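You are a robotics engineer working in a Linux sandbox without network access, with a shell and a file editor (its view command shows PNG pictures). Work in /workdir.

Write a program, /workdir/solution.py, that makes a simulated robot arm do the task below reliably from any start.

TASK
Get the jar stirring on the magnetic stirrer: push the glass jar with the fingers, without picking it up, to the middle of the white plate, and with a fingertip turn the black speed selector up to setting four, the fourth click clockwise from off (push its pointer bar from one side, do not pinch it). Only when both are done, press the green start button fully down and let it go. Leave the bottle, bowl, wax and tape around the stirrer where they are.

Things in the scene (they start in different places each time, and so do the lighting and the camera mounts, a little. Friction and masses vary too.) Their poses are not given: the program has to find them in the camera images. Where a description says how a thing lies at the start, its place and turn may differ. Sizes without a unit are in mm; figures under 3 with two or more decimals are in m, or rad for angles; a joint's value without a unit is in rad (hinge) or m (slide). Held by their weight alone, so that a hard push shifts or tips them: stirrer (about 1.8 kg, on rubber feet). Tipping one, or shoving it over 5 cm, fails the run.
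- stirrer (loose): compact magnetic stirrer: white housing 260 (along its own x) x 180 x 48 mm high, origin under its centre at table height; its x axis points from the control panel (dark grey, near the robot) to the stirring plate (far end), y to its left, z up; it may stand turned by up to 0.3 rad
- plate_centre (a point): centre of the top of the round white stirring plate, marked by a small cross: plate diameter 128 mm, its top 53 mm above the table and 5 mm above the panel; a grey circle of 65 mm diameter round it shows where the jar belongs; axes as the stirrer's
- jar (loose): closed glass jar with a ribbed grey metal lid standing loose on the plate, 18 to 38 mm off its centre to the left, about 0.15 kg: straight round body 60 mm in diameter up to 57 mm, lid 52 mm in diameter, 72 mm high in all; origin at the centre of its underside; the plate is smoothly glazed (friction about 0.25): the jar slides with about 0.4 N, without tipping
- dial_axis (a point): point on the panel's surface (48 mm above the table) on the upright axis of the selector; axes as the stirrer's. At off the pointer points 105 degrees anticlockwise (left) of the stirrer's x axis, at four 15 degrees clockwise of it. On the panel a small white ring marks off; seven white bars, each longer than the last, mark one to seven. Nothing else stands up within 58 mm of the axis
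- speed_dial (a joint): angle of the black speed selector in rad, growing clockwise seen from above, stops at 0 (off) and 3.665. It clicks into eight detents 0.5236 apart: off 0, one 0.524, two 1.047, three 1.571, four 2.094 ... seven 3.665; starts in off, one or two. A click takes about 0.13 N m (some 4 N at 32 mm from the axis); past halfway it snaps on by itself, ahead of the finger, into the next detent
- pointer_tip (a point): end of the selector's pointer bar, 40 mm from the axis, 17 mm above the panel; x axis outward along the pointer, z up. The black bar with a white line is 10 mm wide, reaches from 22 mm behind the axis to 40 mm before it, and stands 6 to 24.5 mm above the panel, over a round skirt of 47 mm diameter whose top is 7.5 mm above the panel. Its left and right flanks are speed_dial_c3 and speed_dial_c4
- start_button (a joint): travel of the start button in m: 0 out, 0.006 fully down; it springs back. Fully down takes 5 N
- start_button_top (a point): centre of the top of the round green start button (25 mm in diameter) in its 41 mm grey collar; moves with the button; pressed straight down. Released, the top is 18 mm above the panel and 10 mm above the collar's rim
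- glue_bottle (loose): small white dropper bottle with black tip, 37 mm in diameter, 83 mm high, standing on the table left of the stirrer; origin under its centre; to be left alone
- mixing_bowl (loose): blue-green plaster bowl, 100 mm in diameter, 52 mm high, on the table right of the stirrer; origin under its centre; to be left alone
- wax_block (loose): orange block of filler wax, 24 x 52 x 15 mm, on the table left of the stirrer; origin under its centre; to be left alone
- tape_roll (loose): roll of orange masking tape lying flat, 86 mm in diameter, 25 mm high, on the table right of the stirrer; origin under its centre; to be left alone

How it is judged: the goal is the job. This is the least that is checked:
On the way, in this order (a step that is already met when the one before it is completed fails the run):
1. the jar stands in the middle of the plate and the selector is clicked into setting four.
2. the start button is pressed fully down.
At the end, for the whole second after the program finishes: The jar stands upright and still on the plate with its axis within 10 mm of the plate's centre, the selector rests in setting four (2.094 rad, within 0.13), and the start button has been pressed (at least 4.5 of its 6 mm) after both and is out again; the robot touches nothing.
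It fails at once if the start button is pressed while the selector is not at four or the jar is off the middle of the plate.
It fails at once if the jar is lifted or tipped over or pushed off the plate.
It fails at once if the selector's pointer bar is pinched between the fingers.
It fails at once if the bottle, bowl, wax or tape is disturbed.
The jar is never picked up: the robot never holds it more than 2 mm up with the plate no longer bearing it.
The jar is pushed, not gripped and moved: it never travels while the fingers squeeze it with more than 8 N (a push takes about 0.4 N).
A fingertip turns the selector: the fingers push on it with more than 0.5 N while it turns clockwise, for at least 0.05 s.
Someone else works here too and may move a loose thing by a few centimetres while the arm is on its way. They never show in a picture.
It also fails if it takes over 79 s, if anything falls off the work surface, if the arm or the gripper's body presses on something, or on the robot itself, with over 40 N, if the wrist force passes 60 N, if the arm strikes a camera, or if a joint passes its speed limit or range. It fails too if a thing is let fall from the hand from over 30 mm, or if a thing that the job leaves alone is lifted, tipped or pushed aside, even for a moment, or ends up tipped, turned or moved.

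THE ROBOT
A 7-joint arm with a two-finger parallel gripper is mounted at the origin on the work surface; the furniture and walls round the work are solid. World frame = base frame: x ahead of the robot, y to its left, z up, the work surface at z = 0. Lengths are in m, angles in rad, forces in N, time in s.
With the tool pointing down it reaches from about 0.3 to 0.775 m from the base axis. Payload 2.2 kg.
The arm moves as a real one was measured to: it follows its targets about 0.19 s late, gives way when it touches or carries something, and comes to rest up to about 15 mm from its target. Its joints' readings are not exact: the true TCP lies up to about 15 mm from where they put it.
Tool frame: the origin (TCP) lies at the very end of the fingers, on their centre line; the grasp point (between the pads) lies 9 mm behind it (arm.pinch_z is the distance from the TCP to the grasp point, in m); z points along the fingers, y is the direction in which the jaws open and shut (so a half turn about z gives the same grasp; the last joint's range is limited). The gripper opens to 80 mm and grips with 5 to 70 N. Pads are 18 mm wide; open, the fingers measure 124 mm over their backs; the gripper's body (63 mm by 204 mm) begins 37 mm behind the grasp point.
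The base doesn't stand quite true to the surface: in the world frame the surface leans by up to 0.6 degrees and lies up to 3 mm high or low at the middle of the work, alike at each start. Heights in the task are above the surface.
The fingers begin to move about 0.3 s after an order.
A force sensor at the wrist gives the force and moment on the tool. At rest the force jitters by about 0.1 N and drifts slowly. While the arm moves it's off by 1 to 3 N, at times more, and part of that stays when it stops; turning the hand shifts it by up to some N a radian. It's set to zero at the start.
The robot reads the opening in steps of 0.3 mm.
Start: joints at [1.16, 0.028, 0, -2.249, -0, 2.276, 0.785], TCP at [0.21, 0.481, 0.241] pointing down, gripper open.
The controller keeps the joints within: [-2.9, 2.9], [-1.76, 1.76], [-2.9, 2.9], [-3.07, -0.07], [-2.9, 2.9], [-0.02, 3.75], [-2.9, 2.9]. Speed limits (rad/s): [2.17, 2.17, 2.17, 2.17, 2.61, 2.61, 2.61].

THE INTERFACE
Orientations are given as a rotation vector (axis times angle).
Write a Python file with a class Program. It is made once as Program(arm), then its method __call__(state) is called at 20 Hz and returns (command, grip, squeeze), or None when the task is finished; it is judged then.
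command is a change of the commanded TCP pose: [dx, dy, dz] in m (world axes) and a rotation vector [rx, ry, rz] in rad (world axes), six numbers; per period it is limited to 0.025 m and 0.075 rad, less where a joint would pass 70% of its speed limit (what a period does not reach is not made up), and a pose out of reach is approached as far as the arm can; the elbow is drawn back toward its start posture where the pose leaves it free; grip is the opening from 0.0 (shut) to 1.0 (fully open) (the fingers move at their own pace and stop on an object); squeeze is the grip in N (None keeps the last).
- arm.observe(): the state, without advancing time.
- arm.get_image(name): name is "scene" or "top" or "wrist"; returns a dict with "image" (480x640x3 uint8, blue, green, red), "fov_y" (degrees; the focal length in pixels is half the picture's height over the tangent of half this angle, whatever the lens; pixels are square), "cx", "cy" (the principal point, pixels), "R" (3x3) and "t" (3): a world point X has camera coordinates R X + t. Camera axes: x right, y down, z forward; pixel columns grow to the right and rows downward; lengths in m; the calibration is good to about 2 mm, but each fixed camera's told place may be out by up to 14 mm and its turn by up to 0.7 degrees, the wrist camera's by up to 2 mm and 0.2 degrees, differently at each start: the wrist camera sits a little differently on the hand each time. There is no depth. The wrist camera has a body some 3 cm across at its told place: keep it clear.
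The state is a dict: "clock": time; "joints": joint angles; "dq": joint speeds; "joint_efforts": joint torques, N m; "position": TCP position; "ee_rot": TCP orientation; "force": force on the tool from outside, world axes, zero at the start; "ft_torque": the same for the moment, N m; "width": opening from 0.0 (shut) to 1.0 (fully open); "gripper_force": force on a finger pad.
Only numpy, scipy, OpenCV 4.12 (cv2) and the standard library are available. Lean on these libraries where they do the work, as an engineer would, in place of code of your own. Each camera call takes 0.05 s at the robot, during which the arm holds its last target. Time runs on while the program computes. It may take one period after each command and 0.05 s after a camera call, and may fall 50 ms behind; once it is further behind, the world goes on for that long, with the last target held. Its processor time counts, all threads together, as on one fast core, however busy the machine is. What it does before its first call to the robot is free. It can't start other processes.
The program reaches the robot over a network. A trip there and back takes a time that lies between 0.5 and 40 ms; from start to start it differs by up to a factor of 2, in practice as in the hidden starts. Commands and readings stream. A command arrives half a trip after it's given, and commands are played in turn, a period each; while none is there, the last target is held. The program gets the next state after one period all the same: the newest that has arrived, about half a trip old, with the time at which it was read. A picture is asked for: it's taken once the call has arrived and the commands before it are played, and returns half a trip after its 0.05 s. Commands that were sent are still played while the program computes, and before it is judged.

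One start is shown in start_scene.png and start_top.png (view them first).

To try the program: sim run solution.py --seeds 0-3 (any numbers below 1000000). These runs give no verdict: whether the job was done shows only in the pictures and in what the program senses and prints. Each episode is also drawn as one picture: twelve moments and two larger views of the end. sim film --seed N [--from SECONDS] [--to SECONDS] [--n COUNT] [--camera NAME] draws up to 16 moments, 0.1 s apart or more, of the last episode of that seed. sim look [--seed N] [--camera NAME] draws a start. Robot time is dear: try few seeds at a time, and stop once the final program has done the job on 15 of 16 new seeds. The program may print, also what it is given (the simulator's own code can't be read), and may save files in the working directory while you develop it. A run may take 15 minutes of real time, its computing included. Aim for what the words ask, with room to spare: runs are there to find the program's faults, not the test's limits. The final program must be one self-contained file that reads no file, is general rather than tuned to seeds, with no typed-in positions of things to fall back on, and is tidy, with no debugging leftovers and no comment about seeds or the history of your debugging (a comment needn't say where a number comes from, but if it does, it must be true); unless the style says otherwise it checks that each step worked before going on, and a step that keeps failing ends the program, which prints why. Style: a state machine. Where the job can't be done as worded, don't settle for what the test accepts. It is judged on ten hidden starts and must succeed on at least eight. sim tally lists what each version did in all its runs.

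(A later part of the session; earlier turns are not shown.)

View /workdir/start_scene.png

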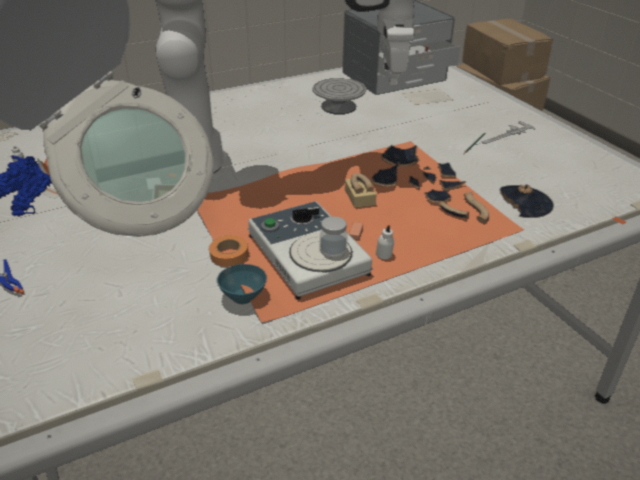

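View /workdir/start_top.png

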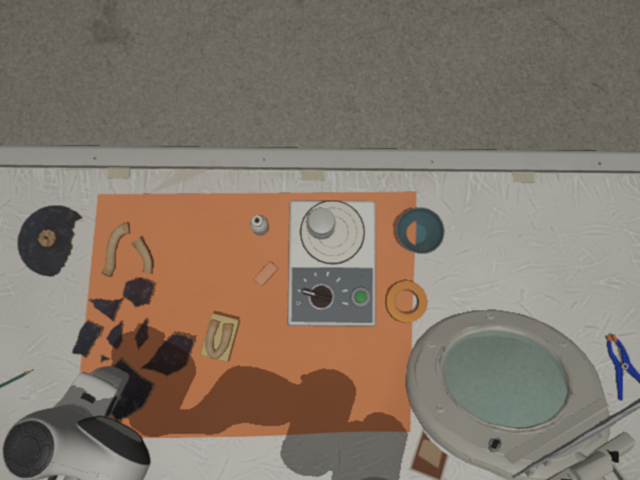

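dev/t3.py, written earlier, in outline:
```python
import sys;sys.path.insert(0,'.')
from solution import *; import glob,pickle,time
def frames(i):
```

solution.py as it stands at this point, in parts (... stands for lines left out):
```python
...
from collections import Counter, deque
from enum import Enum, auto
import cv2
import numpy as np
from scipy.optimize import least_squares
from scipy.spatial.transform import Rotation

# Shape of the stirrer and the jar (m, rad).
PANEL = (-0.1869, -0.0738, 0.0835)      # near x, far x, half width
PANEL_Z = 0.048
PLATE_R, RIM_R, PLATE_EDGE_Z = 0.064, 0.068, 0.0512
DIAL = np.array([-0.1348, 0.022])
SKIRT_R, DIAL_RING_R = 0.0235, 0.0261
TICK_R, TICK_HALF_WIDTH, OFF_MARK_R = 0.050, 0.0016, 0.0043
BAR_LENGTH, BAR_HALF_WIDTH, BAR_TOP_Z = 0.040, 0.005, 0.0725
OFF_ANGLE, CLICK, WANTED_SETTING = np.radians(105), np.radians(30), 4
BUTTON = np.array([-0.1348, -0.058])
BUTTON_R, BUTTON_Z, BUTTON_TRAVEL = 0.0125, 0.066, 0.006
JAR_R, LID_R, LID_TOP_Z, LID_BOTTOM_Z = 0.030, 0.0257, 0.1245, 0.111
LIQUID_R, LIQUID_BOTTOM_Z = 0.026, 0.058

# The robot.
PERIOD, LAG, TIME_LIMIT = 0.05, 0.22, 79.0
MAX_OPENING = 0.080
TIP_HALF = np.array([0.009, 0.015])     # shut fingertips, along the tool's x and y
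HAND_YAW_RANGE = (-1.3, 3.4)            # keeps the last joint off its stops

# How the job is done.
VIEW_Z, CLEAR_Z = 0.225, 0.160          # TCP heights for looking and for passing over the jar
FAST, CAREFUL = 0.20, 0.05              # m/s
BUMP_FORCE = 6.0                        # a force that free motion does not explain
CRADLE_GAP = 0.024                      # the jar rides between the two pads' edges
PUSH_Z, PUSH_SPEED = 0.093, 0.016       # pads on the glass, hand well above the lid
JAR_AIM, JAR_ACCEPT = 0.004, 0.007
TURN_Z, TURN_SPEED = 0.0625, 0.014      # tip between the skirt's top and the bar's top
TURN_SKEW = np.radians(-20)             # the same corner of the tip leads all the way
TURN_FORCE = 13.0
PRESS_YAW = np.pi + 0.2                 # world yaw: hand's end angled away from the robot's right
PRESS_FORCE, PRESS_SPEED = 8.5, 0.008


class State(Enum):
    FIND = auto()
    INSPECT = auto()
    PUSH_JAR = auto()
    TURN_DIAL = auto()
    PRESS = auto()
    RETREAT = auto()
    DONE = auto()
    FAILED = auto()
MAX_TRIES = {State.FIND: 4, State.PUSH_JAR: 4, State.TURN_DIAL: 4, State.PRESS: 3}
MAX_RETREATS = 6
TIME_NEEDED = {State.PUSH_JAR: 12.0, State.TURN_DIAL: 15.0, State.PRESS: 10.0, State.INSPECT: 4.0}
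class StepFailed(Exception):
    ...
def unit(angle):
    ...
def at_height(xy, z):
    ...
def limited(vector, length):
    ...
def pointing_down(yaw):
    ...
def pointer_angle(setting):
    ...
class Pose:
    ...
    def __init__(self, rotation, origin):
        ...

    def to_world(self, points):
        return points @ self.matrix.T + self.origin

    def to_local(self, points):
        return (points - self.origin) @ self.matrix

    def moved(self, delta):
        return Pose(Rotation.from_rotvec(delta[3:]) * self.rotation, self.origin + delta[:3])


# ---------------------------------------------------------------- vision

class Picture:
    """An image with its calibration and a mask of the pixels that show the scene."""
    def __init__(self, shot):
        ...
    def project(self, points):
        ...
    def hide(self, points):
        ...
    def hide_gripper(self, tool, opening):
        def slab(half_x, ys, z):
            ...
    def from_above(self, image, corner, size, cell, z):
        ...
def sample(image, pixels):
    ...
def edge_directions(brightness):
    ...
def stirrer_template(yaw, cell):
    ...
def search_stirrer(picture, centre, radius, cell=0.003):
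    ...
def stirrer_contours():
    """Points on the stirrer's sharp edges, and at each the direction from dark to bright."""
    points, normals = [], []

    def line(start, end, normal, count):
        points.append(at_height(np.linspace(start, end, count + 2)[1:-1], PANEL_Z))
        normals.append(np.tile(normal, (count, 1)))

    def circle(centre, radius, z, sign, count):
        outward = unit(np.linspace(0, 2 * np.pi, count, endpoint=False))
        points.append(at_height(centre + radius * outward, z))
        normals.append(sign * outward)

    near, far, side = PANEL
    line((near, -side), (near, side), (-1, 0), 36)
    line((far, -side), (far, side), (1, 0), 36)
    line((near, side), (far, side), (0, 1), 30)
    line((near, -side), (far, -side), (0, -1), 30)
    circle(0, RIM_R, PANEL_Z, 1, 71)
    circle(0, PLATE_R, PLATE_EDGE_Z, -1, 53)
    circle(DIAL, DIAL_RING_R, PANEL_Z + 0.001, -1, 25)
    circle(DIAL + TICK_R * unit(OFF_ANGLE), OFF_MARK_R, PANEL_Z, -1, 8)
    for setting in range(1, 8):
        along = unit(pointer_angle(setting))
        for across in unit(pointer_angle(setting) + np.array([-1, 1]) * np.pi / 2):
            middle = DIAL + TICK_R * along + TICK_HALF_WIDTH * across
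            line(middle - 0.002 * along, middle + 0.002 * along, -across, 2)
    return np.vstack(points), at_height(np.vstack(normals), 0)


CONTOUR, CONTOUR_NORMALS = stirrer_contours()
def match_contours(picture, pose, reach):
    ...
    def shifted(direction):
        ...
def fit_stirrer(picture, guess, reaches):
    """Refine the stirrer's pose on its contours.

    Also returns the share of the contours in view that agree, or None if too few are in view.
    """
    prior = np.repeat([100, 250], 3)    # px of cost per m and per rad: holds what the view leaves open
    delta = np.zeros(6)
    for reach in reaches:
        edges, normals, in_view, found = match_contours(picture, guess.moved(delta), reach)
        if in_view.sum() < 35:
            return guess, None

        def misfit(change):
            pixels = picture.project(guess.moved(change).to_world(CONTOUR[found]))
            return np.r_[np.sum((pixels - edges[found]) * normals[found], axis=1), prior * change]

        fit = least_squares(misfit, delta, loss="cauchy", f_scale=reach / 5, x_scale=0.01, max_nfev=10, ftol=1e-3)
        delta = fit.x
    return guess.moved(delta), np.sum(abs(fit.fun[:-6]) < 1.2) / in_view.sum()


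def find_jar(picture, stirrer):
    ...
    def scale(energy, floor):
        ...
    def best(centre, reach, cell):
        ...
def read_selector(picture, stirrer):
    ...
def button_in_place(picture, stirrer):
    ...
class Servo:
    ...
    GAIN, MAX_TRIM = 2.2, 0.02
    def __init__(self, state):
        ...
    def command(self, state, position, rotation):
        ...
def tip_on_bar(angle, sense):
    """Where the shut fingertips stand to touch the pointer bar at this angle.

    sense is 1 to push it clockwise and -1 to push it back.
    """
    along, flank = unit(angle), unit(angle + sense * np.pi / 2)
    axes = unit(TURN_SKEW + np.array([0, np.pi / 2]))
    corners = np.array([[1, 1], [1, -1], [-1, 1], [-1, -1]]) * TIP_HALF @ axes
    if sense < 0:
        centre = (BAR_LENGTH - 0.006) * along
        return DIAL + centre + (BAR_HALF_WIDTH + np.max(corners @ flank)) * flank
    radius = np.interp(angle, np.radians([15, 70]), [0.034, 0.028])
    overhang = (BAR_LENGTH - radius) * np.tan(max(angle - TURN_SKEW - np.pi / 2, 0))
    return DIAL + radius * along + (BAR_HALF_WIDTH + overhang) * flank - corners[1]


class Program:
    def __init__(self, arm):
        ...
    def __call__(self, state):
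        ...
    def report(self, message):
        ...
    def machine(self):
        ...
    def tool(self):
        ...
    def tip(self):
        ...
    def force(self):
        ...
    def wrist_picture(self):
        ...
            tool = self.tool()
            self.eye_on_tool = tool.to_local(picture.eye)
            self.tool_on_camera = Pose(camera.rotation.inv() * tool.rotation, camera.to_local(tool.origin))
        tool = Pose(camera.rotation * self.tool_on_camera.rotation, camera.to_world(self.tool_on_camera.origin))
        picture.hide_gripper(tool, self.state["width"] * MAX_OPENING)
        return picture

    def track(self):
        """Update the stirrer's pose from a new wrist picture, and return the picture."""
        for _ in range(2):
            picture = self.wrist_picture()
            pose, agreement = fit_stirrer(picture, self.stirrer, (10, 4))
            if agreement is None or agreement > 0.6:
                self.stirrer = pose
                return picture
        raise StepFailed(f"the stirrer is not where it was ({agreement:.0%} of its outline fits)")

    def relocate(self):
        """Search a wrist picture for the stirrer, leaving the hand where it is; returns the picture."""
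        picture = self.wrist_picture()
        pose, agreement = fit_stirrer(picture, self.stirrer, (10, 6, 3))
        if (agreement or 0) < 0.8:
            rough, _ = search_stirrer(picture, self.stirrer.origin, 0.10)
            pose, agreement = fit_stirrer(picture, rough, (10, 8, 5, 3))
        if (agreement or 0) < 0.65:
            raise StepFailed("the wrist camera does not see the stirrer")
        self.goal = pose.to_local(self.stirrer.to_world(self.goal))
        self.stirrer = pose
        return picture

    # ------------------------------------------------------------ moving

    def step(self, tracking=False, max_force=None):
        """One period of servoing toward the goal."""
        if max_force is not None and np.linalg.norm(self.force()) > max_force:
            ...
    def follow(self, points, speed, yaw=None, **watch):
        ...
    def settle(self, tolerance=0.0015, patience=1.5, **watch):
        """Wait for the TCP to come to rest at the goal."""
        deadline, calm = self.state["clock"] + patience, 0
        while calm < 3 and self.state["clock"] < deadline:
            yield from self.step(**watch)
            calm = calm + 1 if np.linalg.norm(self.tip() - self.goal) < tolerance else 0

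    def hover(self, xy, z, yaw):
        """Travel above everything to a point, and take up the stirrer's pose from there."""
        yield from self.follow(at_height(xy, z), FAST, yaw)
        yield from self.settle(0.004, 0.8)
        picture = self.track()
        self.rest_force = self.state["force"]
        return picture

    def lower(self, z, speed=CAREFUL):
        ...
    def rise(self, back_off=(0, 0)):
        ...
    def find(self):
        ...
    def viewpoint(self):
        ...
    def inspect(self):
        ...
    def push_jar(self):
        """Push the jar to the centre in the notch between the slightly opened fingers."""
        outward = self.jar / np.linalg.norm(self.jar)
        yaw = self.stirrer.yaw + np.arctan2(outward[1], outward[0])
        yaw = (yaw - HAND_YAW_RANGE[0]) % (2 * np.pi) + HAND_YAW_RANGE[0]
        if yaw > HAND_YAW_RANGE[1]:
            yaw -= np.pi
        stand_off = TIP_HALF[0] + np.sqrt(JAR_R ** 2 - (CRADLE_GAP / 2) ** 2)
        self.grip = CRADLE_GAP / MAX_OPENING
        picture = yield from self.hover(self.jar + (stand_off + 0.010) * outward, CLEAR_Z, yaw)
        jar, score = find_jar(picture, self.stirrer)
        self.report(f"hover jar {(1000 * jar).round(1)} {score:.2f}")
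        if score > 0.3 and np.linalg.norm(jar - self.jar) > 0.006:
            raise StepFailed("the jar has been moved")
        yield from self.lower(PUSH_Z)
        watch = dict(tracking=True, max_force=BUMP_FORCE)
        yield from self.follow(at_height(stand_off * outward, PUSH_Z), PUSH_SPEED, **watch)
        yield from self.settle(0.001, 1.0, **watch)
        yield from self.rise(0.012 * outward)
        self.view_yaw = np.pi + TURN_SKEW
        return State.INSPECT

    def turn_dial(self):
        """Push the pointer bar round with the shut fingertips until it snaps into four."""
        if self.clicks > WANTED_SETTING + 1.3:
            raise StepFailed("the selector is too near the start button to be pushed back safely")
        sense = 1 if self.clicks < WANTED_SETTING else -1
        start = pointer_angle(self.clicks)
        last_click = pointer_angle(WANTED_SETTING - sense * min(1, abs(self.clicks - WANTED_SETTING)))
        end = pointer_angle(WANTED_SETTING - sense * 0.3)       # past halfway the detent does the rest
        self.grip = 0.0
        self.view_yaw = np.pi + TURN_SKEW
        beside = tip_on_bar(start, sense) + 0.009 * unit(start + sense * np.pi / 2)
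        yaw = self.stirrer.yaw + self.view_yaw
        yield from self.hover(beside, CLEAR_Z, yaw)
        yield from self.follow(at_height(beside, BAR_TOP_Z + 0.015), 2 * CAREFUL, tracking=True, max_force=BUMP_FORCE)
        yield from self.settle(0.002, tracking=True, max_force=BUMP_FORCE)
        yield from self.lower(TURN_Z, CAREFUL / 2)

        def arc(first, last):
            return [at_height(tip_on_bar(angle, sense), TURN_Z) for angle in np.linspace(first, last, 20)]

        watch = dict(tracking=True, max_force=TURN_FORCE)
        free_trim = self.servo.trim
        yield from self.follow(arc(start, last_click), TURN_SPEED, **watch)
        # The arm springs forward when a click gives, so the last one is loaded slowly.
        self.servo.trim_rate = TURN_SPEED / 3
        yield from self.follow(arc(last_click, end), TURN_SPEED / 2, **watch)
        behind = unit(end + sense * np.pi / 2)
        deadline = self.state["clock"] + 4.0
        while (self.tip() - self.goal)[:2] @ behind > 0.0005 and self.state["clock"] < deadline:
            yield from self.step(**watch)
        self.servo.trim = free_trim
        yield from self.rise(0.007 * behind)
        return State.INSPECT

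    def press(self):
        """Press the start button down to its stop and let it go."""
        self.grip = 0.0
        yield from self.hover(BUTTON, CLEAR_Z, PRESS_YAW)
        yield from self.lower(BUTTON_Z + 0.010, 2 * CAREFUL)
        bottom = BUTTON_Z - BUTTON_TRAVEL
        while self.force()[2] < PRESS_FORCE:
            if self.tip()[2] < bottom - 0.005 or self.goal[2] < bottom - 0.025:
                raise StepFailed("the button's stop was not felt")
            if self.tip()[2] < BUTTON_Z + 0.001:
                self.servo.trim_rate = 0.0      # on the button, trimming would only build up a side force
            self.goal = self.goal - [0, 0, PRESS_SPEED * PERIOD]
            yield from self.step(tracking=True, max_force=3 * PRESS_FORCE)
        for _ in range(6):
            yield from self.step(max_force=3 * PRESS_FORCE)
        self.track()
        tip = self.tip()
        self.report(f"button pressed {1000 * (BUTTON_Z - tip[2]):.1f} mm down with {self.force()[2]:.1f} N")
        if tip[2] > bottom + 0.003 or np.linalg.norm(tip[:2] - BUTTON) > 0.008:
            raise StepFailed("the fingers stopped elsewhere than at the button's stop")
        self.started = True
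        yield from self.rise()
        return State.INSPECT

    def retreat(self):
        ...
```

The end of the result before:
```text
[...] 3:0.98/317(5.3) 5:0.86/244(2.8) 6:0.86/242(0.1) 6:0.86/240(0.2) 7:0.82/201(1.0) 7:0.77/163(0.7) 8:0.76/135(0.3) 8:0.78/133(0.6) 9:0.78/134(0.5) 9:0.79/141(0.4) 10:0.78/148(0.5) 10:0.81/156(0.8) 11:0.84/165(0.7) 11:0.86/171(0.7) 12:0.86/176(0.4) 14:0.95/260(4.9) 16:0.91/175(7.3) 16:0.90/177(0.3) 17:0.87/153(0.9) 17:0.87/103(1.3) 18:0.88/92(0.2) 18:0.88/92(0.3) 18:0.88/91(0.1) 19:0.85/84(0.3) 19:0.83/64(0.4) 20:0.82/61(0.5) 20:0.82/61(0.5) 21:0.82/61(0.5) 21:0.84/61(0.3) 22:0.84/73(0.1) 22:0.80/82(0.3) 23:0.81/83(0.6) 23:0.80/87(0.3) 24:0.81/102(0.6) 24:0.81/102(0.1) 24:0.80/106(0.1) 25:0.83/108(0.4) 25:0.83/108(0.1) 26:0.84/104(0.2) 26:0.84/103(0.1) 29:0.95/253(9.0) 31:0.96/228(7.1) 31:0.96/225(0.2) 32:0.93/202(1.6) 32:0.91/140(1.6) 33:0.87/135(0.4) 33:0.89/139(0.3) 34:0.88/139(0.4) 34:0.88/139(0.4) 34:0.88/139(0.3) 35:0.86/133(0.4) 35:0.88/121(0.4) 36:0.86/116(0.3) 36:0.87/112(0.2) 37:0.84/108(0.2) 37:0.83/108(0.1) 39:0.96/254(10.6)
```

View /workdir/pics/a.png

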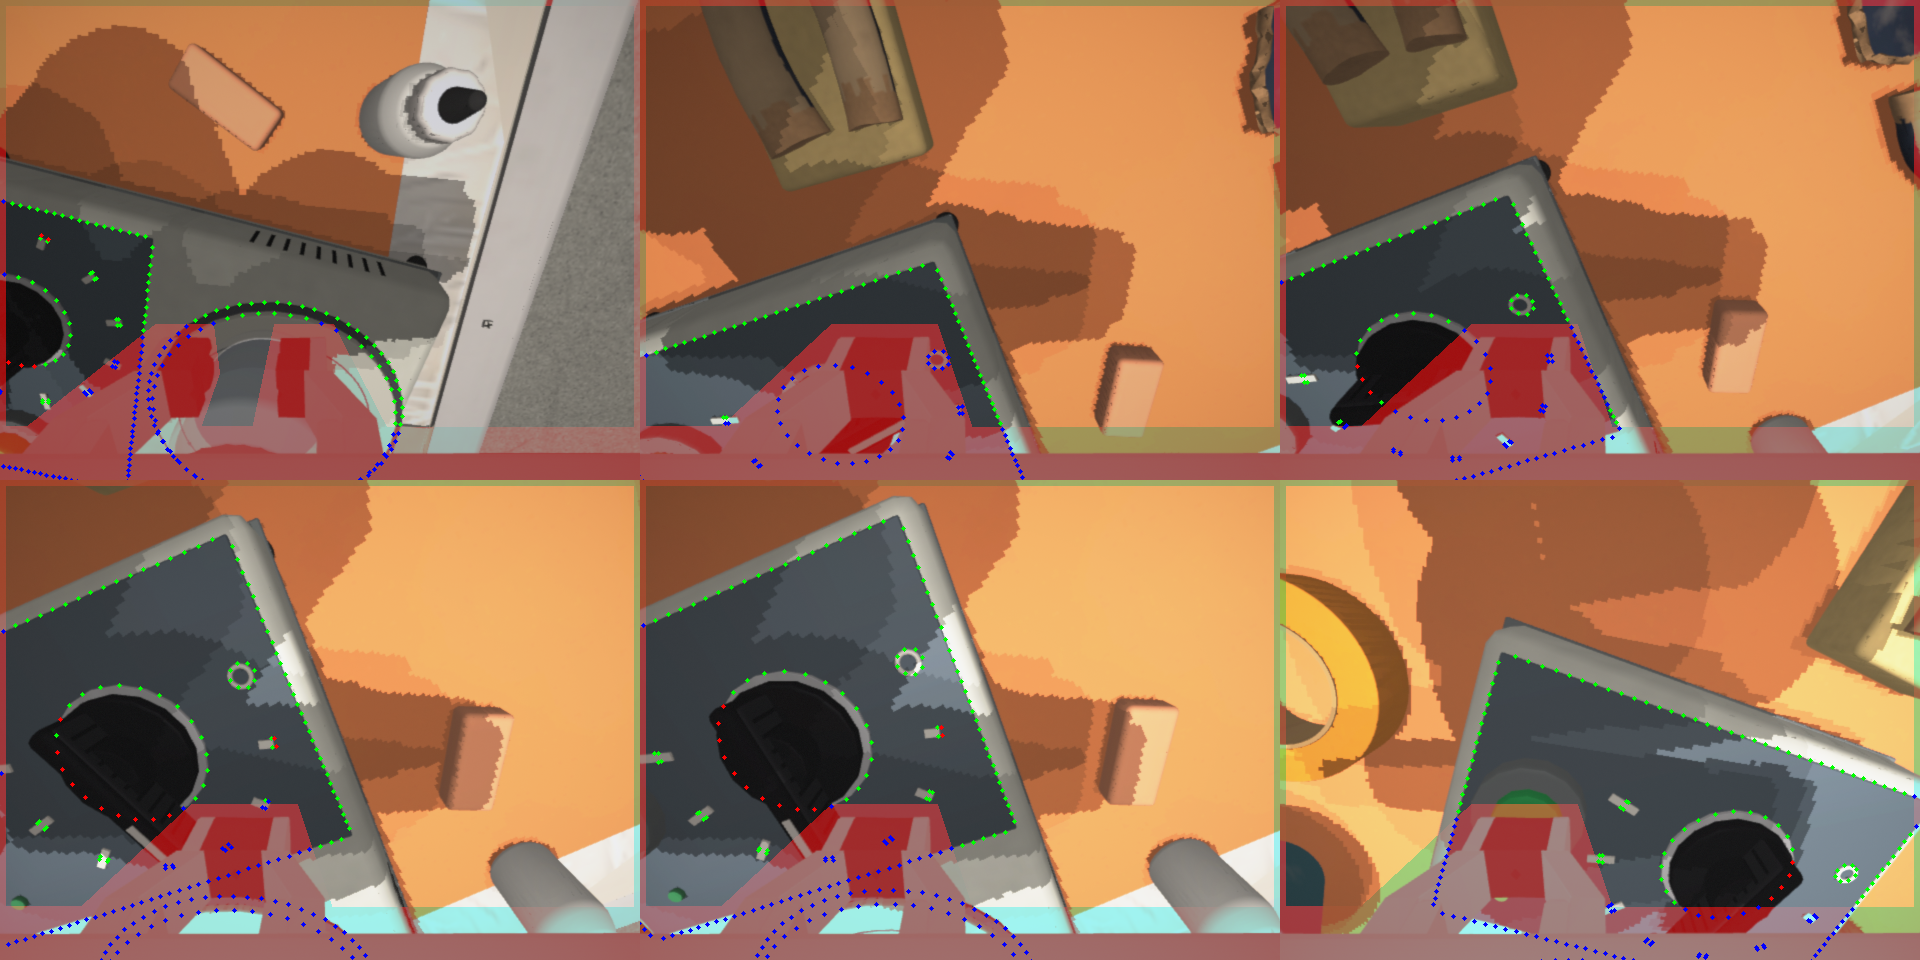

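```bash
cd /workdir; python3 - <<'E'
s=open('solution.py').read()
def rep(a,b):
    global s
    assert s.count(a)==1,a
    s=s.replace(a,b)
rep("""    def circle(centre, radius, z, sign, count):
        outward = unit(np.linspace(0, 2 * np.pi, count, endpoint=False))""","""    def circle(centre, radius, z, sign, count, span=(0, 360)):
        outward = unit(np.radians(np.linspace(*span, count, endpoint=False)))""")
rep("circle(DIAL, DIAL_RING_R, PANEL_Z + 0.001, -1, 25)","circle(DIAL, DIAL_RING_R, PANEL_Z + 0.001, -1, 14, (110, 250))      # the skirt hides the rest")
rep("DIAL + TICK_R * unit(OFF_ANGLE), OFF_MARK_R","DIAL + 0.050 * unit(OFF_ANGLE), OFF_MARK_R")
rep("DIAL + 0.050 * unit(OFF_ANGLE), OFF_MARK_R","DIAL + OFF_MARK_OUT * unit(OFF_ANGLE), OFF_MARK_R")
rep("TICK_R, TICK_HALF_WIDTH, OFF_MARK_R = 0.050, 0.0016, 0.0043","TICK_OUT, TICK_HALF_WIDTH, OFF_MARK_OUT, OFF_MARK_R = 0.0485, 0.0016, 0.050, 0.0043")
rep("DIAL + TICK_R * along","DIAL + TICK_OUT * along")
rep("""    def moved(self, delta):
        return Pose(Rotation.from_rotvec(delta[3:]) * self.rotation, self.origin + delta[:3])
""","""    def moved(self, delta, pivot):
        \"\"\"This frame turned by delta[3:] about a world point and shifted by delta[:3].\"\"\"
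        turn = Rotation.from_rotvec(delta[3:])
        return Pose(turn * self.rotation, pivot + turn.apply(self.origin - pivot) + delta[:3])
""")
rep("""    prior = np.repeat([100, 250], 3)    # px of cost per m and per rad: holds what the view leaves open
""","""    prior = 250     # px of cost per m or rad of change: holds what the view leaves open
    axis = picture.R[2]
    pivot = picture.eye + axis * (guess.origin[2] + PANEL_Z - picture.eye[2]) / axis[2]
""")
s=s.replace("guess.moved(delta)","guess.moved(delta, pivot)").replace("guess.moved(change)","guess.moved(change, pivot)")
rep("TURN_Z, TURN_SPEED = 0.0625, 0.014 ","TURN_Z, TURN_SPEED = 0.063, 0.014  ")
open('solution.py','w').write(s)
E
cat > dev/t5.py <<'E'
import sys;sys.path.insert(0,'dev')
from t3 import *
rng=np.random.default_rng(0);good=[];bad=[];none=0;rel=[]
for i in ('192406074','192399153','192406065','191304465'):
    for st,P,pose in list(frames(i))[1::2]:
        p,a=fit_stirrer(P,pose,(10,6,4));good.append(a)
        for k in range(4):
            g=p.moved(np.r_[unit(rng.uniform(0,7))*rng.uniform(.01,.04),0,0,0,rng.uniform(-.1,.1)],p.origin)
            q,b=fit_stirrer(P,g,(10,4));e=np.linalg.norm(q.to_local(st['position'])-p.to_local(st['position']))
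            if b is None: none+=1
            elif e>.004: bad.append((b,e,st['position'][2]))
            if st['position'][2]>.2:
                r,_=search_stirrer(P,g.origin,.1);q,b=fit_stirrer(P,r,(10,8,5,3));rel.append((b,np.linalg.norm(q.origin-p.origin)))
print(np.sort([g for g in good if g])[:12],none,len(bad));print(np.array(sorted(bad)[-12:]));print(np.min(rel,0),np.max(rel,0))
E
python3 dev/t5.py; cat solution.py dev/wrap.py > dev/run.py; sim run dev/run.py --seeds 6; sim run dev/run.py --seeds 8-10
```

```text
[0.7879 0.7961 0.808  0.8156 0.8235 0.841  0.8451 0.8462 0.8489 0.8496 0.85   0.8516] 15 413
[[0.3974 0.0371 0.0648]
 [0.4    0.0066 0.0747]
 [0.4    0.0114 0.0665]
 [0.4052 0.0104 0.1615]
 [0.4143 0.0133 0.0883]
 [0.4156 0.0388 0.159 ]
 [0.4255 0.0162 0.0677]
 [0.4353 0.0151 0.0643]
 [0.4375 0.0167 0.0665]
 [0.4783 0.0131 0.0883]
 [0.4835 0.0068 0.2339]
 [0.7419 0.0045 0.1527]]
[0.9187 0.    ] [0.996  0.0002]
seed 6: ran (46.96 s, 0.7 s of it while the program computed)
  peaks (forces smoothed over 0.04 s; joint_speed as a share of its limit): {'wrist_N': 10.46, 'joint_speed': 0.41}
  printed:
    log 194103679
      0.3 s  stirrer found near [0.57  0.126], turned -0.10 (match 0.46)
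      3.4 s  jar at [14.8 28.9] mm (score 0.73), selector at 2.00 (contrast 1.55)
      5.5 s  hover jar [14.8 28.3] 0.58
     16.5 s  jar at [-0.8  1. ] mm (score 0.73), selector at 2.00 (contrast 1.60)
     33.1 s  jar at [-1.1  1. ] mm (score 0.73), selector at 3.95 (contrast 1.47)
     43.1 s  button pressed 8.8 mm down with 9.7 N
     45.4 s  jar at [-0.8  1. ] mm (score 0.72), selector at 3.95 (contrast 1.52)
     45.4 s  DONE
seed 6 drawn, picture: /workdir/pics/film_12_6.png
1 run
seed 8: ran (47.92 s, 0.77 s of it while the program computed)
  peaks (forces smoothed over 0.04 s; joint_speed as a share of its limit): {'wrist_N': 9.35, 'joint_speed': 0.4}
  printed:
    log 194724076
      0.3 s  stirrer found near [0.602 0.186], turned 0.15 (match 0.51)
      3.2 s  jar at [16.3 23.5] mm (score 0.70), selector at -0.00 (contrast 1.03)
      5.4 s  hover jar [16.3 22.9] 0.60
     16.1 s  jar at [-1.7 -0.2] mm (score 0.69), selector at 0.05 (contrast 1.59)
     34.8 s  jar at [-1.7 -0.2] mm (score 0.75), selector at 3.95 (contrast 1.39)
     44.1 s  button pressed 7.4 mm down with 8.9 N
     46.4 s  jar at [-1.7 -0.2] mm (score 0.77), selector at 3.95 (contrast 1.40)
     46.4 s  DONE
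seed 9: ran (44.82 s, 0.88 s of it while the program computed)
  peaks (forces smoothed over 0.04 s; joint_speed as a share of its limit): {'wrist_N': 10.07, 'joint_speed': 0.41}
  printed:
    log 194724395
      0.3 s  stirrer found near [0.634 0.154], turned 0.15 (match 0.45)
      3.5 s  jar at [10.  29.8] mm (score 0.67), selector at 2.00 (contrast 0.98)
      5.5 s  hover jar [10.  29.2] 0.58
     15.8 s  jar at [ 1.9 -0.5] mm (score 0.69), selector at 2.00 (contrast 1.04)
     31.6 s  jar at [ 1.9 -0.5] mm (score 0.71), selector at 4.00 (contrast 1.06)
     41.1 s  button pressed 7.6 mm down with 9.4 N
     43.3 s  jar at [ 1.6 -0.5] mm (score 0.72), selector at 4.00 (contrast 1.01)
     43.3 s  DONE
seed 10: ran (45.95 s, 0.79 s of it while the program computed)
  peaks (forces smoothed over 0.04 s; joint_speed as a share of its limit): {'wrist_N': 10.35, 'joint_speed': 0.42}
  printed:
    log 194724422
      0.3 s  stirrer found near [0.57  0.122], turned -0.00 (match 0.53)
      3.4 s  jar at [-7.7 19.9] mm (score 0.80), selector at -0.00 (contrast 1.01)
      5.4 s  hover jar [-7.4 19.9] 0.62
     13.9 s  jar at [ 0.1 -2. ] mm (score 0.81), selector at 0.05 (contrast 1.69)
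     32.8 s  jar at [-0.2 -1.7] mm (score 0.81), selector at 3.95 (contrast 1.40)
     42.1 s  button pressed 5.7 mm down with 9.4 N
     44.4 s  jar at [-0.5 -1.1] mm (score 0.80), selector at 3.95 (contrast 1.37)
     44.4 s  DONE
seed 8 drawn, picture: /workdir/pics/film_15_8.png
seed 9 drawn, picture: /workdir/pics/film_15_9.png
seed 10 drawn, picture: /workdir/pics/film_15_10.png
3 run
```

```bash
cd /workdir; cat > dev/t6.py <<'E'
import sys;sys.path.insert(0,'dev')
from t3 import *
import os
ims=[]
for f in sorted(glob.glob('data/r_*'),key=os.path.getmtime)[int(sys.argv[1]):]:
    log,pics,msg=pickle.load(open(f,'rb'))
    c=pics[1][1]
    if c['image'].ndim<3: c['image']=cv2.imdecode(c['image'],1)
    P=Picture(c);r,s=search_stirrer(P,(.4,0),.45,.004);p,a=fit_stirrer(P,r,(3,2,2))
    F=list(frames(f[7:-4]));W=F[0][1];w=F[1][2];WL=F[-1][1];wl,_=fit_stirrer(WL,F[-1][2],(10,6,4))
    print(f,'%.2f'%s,a,((w.origin-p.origin)*1e3).round(),'%.3f'%(w.yaw-p.yaw),find_jar(P,p),msg[1][1][:28])
    def rect(P,p):
        g=np.stack(np.meshgrid(np.linspace(.26,-.26,400),np.linspace(.1,-.22,246))[::-1],-1)
        return sample(P.image,P.project(p.to_world(at_height(g,.02))))
    ims.append(np.hstack([rect(P,p),rect(WL,wl)]))
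if len(ims)%2: ims.append(ims[0]*0)
cv2.imwrite('pics/a.png',np.vstack([np.hstack(ims[i:i+2]) for i in range(0,len(ims),2)]))
E
python3 dev/t6.py 0
cat > dev/t7.py <<'E'
import sys;sys.path.insert(0,'dev')
from t3 import *
for f in sorted(glob.glob('data/p0_*')):
    d=pickle.load(open(f,'rb'));T=Picture(d['top']);r,s=search_stirrer(T,(.4,0),.45,.004);p,a=fit_stirrer(T,r,(3,2,2))
    S=Picture(d['scene']);r,s=search_stirrer(S,p.origin,.1);q,b=fit_stirrer(S,r,(3,2,2));print(find_jar(T,p),s,b,find_jar(S,q))
for f in sorted(glob.glob('data/p1_*')):
    log,pics=pickle.load(open(f,'rb'));p,_=search_stirrer(Picture(pics[0][2]),(.4,0),.45,.004)
    for n,cam,c,st in pics:
        if cam=='scene':
            S=Picture(c);r,s=search_stirrer(S,p.origin,.1);q,b=fit_stirrer(S,r,(3,2,2));print(n,s,b,find_jar(S,q))
E
python3 dev/t7.py
```

View /workdir/pics/a.png

```text
data/r_191304465.pkl 0.51 0.954248366013072 [2. 1. 1.] 0.007 (array([-0.0059,  0.025 ]), np.float64(0.6667759059132818)) jar at [-17.6  24.7] mm (sco
data/r_192406074.pkl 0.46 0.8594771241830066 [10. -7. 26.] 0.005 (array([0.0163, 0.0301]), np.float64(0.5995307698282233)) jar at [14.8 28.9] mm (score
data/r_192399153.pkl 0.55 0.9183006535947712 [ 18. -16.  38.] 0.023 (array([0.001, 0.022]), np.float64(0.5680206940049658)) jar at [-1.4 23.5] mm (score
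data/r_192406065.pkl 0.56 0.9705882352941176 [  1. -13.  16.] 0.009 (array([-0.0089,  0.0271]), np.float64(0.46079372265302526)) jar at [-8.  28.9] mm (score
data/r_194103679.pkl 0.47 0.8627450980392157 [10. -7. 25.] 0.005 (array([0.016 , 0.0301]), np.float64(0.5919037597528927)) jar at [14.8 28.9] mm (score
data/r_194724422.pkl 0.53 0.9771241830065359 [  2. -17.   9.] 0.017 (array([0.0064, 0.0166]), np.float64(0.4251040402859079)) jar at [-7.7 19.9] mm (score
data/r_194724395.pkl 0.45 0.9248366013071896 [ -9. -17.  26.] 0.015 (array([0.0127, 0.0316]), np.float64(0.4893421448678944)) jar at [10.  29.8] mm (score
data/r_194724076.pkl 0.51 0.8660130718954249 [ 8. -5. 23.] 0.015 (array([0.0208, 0.022 ]), np.float64(0.47047879224526185)) jar at [16.3 23.5] mm (score
(array([-0.0086,  0.0271]), np.float64(0.5853908688061238)) 0.5669323205947876 0.7450980392156863 (array([-0.0116,  0.028 ]), np.float64(0.803379816934672))
(array([-0.0059,  0.025 ]), np.float64(0.6616222625938083)) 0.5081925988197327 0.6797385620915033 (array([-0.017 ,  0.0244]), np.float64(0.7873435802591473))
(array([0.0061, 0.0184]), np.float64(0.4526591321965897)) 0.5804203748703003 0.7189542483660131 (array([0.0067, 0.022 ]), np.float64(0.7983466361022109))
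(array([0.0106, 0.0286]), np.float64(0.5418708870903217)) 0.45072436332702637 0.6535947712418301 (array([-0.0011,  0.0226]), np.float64(0.785537705012485))
over 0.5077284574508667 0.565359477124183 (array([-0.0143,  0.0211]), np.float64(0.713262770784644))
dial 0.5062037706375122 0.6503267973856209 (array([-0.0152,  0.0214]), np.float64(0.8001465715885931))
push 0.506209671497345 0.6568627450980392 (array([-0.0149,  0.0205]), np.float64(0.6918680745453923))
over 0.4674367606639862 0.6405228758169934 (array([-0.0005,  0.0235]), np.float64(0.6210208635222535))
dial 0.46344611048698425 0.6568627450980392 (array([0.0001, 0.0211]), np.float64(0.7953776545598235))
push 0.46711665391921997 0.630718954248366 (array([-0.0002,  0.0211]), np.float64(0.7463706510303854))
```

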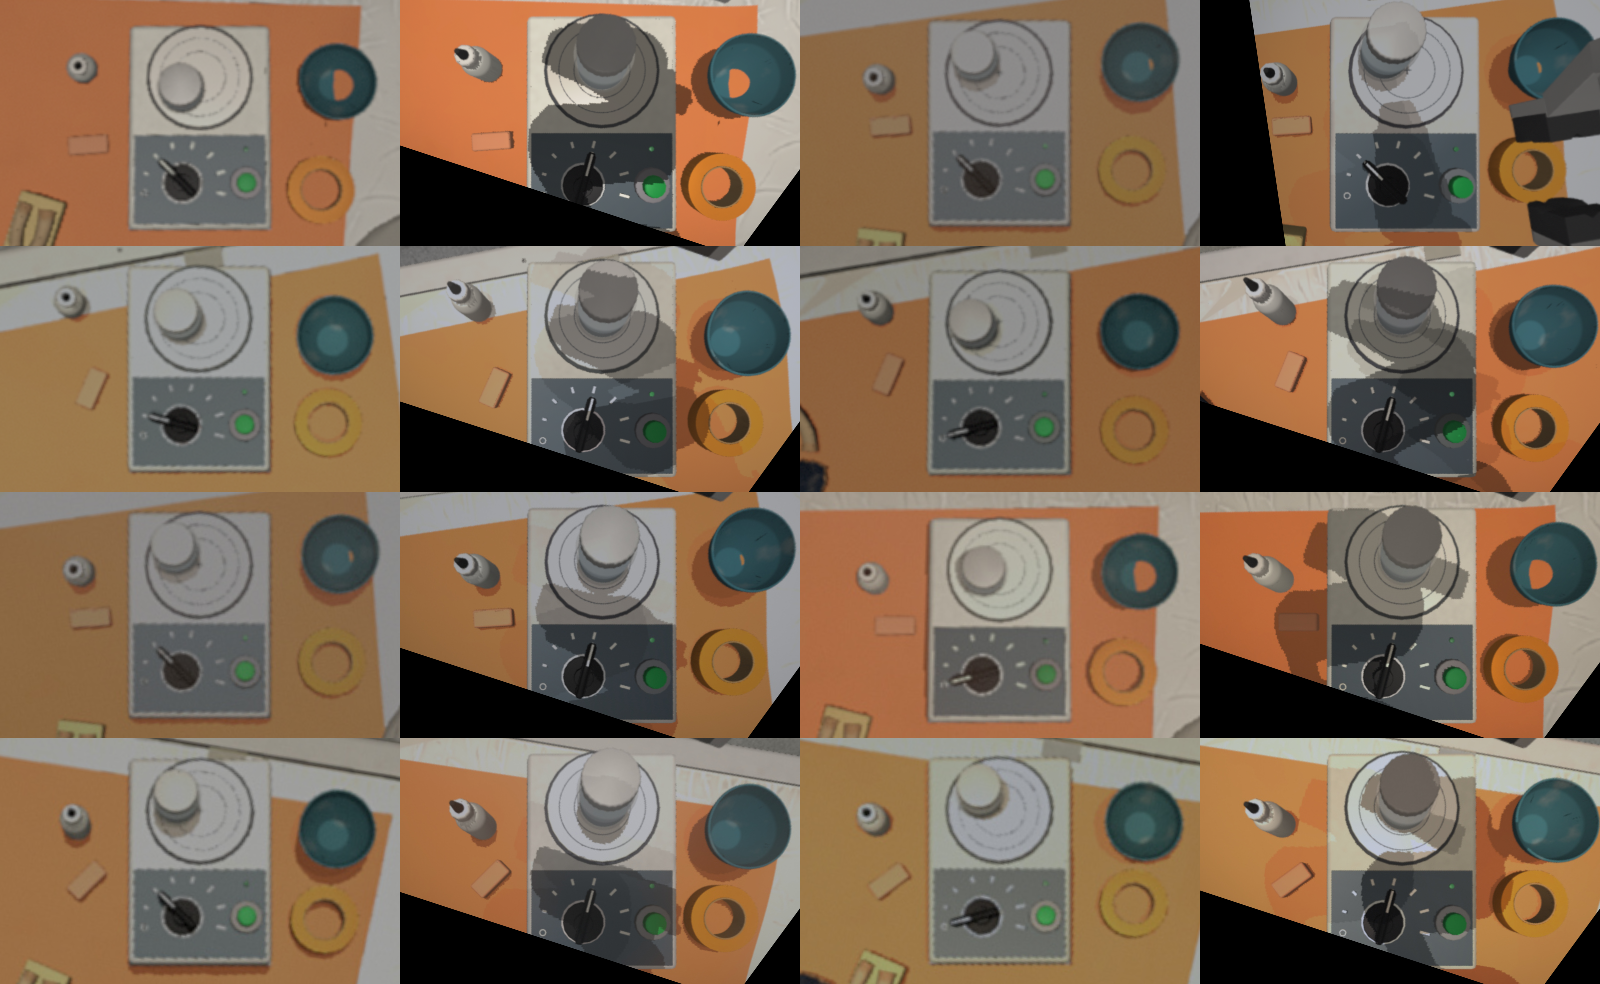

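```bash
cd /workdir; python3 - <<'E'
s=open('solution.py').read()
def rep(a,b):
    global s
    assert s.count(a)==1,a
    s=s.replace(a,b)
a=s.index("    def track(self):");b=s.index("    def relocate(self):")
s=s[:a]+'''    def track(self):
        """Update the stirrer's pose from a new wrist picture, if enough of it is in view."""
        rim = (JAR_R + 0.003) * unit(np.linspace(0, 2 * np.pi, 16))
        jar_path = np.vstack([at_height(rim + place, z) for place in (self.jar, 0) for z in (PANEL_Z, LID_TOP_Z)])
        for reaches in ((10, 4), (18, 10, 4)):
            picture = self.wrist_picture()
            picture.hide(self.stirrer.to_world(jar_path))
            pose, agreement = fit_stirrer(picture, self.stirrer, reaches)
            if agreement is None or agreement > 0.6:
                self.stirrer = pose
                return
        raise StepFailed(f"the stirrer is not where it was ({agreement:.0%} of its outline fits)")

    def jar_from_afar(self):
        """The jar's place on the plate by the scene camera, or None if it is not seen clearly."""
        picture = Picture(self.arm.get_image("scene"))
        rough, _ = search_stirrer(picture, self.stirrer.origin, 0.07)
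        pose, agreement = fit_stirrer(picture, rough, (3, 2, 2))
        jar, score = find_jar(picture, pose)
        self.state = self.arm.observe()
        return jar if (agreement or 0) > 0.45 and score > 0.55 else None

'''+s[b:]
rep("""        yield from self.settle(0.004, 0.8)
        picture = self.track()
        self.rest_force = self.state["force"]
        return picture
""","""        yield from self.settle(0.008, 0.5)
        self.track()
        yield from self.settle(0.004, 1.0)
        if abs(self.state["width"] - self.grip) > 0.06:
            raise StepFailed("the fingers did not take up their opening")
        self.rest_force = self.state["force"]
""")
rep("def hover(self, xy, z, yaw):","def hover(self, xy, yaw):")
rep("yield from self.follow(at_height(xy, z), FAST, yaw)","yield from self.follow(at_height(xy, CLEAR_Z), FAST, yaw)")
rep("self.hover(beside, CLEAR_Z, yaw)","self.hover(beside, yaw)")
rep("""        yaw = (yaw - HAND_YAW_RANGE[0]) % (2 * np.pi) + HAND_YAW_RANGE[0]
        if yaw > HAND_YAW_RANGE[1]:
            yaw -= np.pi
""","""        yaw = MAX_HAND_YAW - (MAX_HAND_YAW - yaw) % np.pi       # either side of the fingers will do
""")
rep("HAND_YAW_RANGE = (-1.3, 3.4)            #","MAX_HAND_YAW = 3.35                     #")
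rep("PRESS_YAW = np.pi + 0.2                 # world yaw: hand's end angled away from the robot's right\n","")
rep("""        picture = yield from self.hover(self.jar + (stand_off + 0.010) * outward, CLEAR_Z, yaw)
        jar, score = find_jar(picture, self.stirrer)
        self.report(f"hover jar {(1000 * jar).round(1)} {score:.2f}")
        if score > 0.3 and""","""        yield from self.hover(self.jar + (stand_off + 0.010) * outward, yaw)
        jar, score = find_jar(self.wrist_picture(), self.stirrer)
        if score > 0.4 and""")
rep("""        yield from self.hover(BUTTON, CLEAR_Z, PRESS_YAW)
        yield from self.lower(BUTTON_Z + 0.010, 2 * CAREFUL)
""","""        jar_before = self.jar_from_afar()
        yield from self.hover(BUTTON, MAX_HAND_YAW)     # the hand's right end swings clear of the lamp
        yield from self.lower(BUTTON_Z + 0.012, 2 * CAREFUL)
        jar_now = self.jar_from_afar()      # from here the hand hides the jar from the wrist camera
        if jar_before is not None and jar_now is not None and np.linalg.norm(jar_now - jar_before) > 0.008:
            raise StepFailed("the jar has been moved")
""")
rep("self.tip()[2] < bottom - 0.005 or self.goal[2] < bottom - 0.025","self.tip()[2] < bottom - 0.007 or self.goal[2] < bottom - 0.028")
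rep("PRESS_FORCE, PRESS_SPEED = 8.5, 0.008","PRESS_FORCE, PRESS_SPEED = 8.5, 0.011    # the button is fully down at 5 N")
rep("""        centre = (BAR_LENGTH - 0.006) * along
        return DIAL + centre + (BAR_HALF_WIDTH + np.max(corners @ flank)) * flank
""","""        return DIAL + 0.026 * along + (BAR_HALF_WIDTH + np.max(corners @ flank)) * flank     # well off the button
""")
rep("+ 0.009 * unit(start + sense * np.pi / 2)","+ (0.009 if sense > 0 else 0.006) * unit(start + sense * np.pi / 2)")
rep("TURN_Z, TURN_SPEED = 0.063, 0.014  ","TURN_Z, TURN_SPEED = 0.0625, 0.014 ")
open('solution.py','w').write(s)
w=open('dev/wrap.py').read()
w+='''    def jar_from_afar(s):
        j=super().jar_from_afar(); print('   afar',None if j is None else (j*1e3).round(1)); return j
'''
open('dev/wrap.py','w').write(w)
E
cat solution.py dev/wrap.py > dev/run.py
# fault A: first turn goes to five; first push is aimed 14 mm too far
(cat dev/run.py; cat <<'E'
    def turn_dial(s):
        global WANTED_SETTING
        if s.tries[State.TURN_DIAL]==1: WANTED_SETTING=5
        try: return (yield from super().turn_dial())
        finally: WANTED_SETTING=4
E
) > dev/faultA.py
# fault B: first push goes 16 mm too far; the stirrer estimate jumps 25 mm while descending to the dial
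(cat dev/run.py; cat <<'E'
    def follow(s,points,speed,*a,**k):
        if speed==PUSH_SPEED and s.tries[State.PUSH_JAR]==1: points=points-at_height(.016*s.jar/np.linalg.norm(s.jar),0)
        if speed==2*CAREFUL and s.tries[State.TURN_DIAL]==1 and s.tries[State.PRESS]==0:
            s.stirrer=s.stirrer.moved(np.r_[-.02,.015,0,0,0,0],s.stirrer.origin)
        yield from super().follow(points,speed,*a,**k)
E
) > dev/faultB.py
sim run dev/faultA.py --seeds 11; sim run dev/faultB.py --seeds 12
```

```text
seed 11: ran (62.66 s, 1.18 s of it while the program computed)
  peaks (forces smoothed over 0.04 s; joint_speed as a share of its limit): {'wrist_N': 10.78, 'joint_speed': 0.42}
  printed:
    log 196545763
      0.3 s  stirrer found near [0.558 0.074], turned -0.30 (match 0.51)
      3.5 s  jar at [-15.2  30.1] mm (score 0.83), selector at 1.05 (contrast 1.51)
     16.2 s  jar at [ 3.1 -0.2] mm (score 0.71), selector at 1.05 (contrast 1.63)
     35.0 s  jar at [ 3.1 -0.5] mm (score 0.72), selector at 4.95 (contrast 1.67)
     49.0 s  jar at [ 3.1 -0.5] mm (score 0.72), selector at 3.95 (contrast 1.60)
       afar [ 2.2 -0.8]
       afar [ 2.8 -1.4]
     58.7 s  button pressed 5.8 mm down with 9.5 N
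     61.1 s  jar at [ 2.8 -0.8] mm (score 0.72), selector at 3.95 (contrast 1.60)
     61.1 s  DONE
seed 11 drawn, picture: /workdir/pics/film_16_11.png
1 run
seed 12: ran (66.95 s, 1.32 s of it while the program computed)
  peaks (forces smoothed over 0.04 s; joint_speed as a share of its limit): {'wrist_N': 10.91, 'joint_speed': 0.39}
  printed:
    log 197749014
      0.3 s  stirrer found near [0.61 0.19], turned -0.20 (match 0.52)
      3.2 s  jar at [-6.2 22. ] mm (score 0.82), selector at -0.00 (contrast 1.05)
     16.5 s  jar at [  5.8 -13.4] mm (score 0.75), selector at 0.05 (contrast 1.53)
     28.1 s  jar at [ 1.9 -0.5] mm (score 0.75), selector at 0.05 (contrast 1.55)
     30.8 s  TURN_DIAL failed: the stirrer is not where it was (56% of its outline fits)
     33.1 s  jar at [ 2.2 -0.8] mm (score 0.70), selector at 0.05 (contrast 1.26)
     52.9 s  jar at [ 1.9 -0.5] mm (score 0.73), selector at 3.95 (contrast 1.53)
       afar [ 1.3 -1.1]
       afar [ 1.  -0.2]
     63.0 s  button pressed 8.6 mm down with 10.1 N
     65.4 s  jar at [ 1.9 -0.5] mm (score 0.71), selector at 3.95 (contrast 1.53)
     65.4 s  DONE
seed 12 drawn, picture: /workdir/pics/film_17_12.png
1 run
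```

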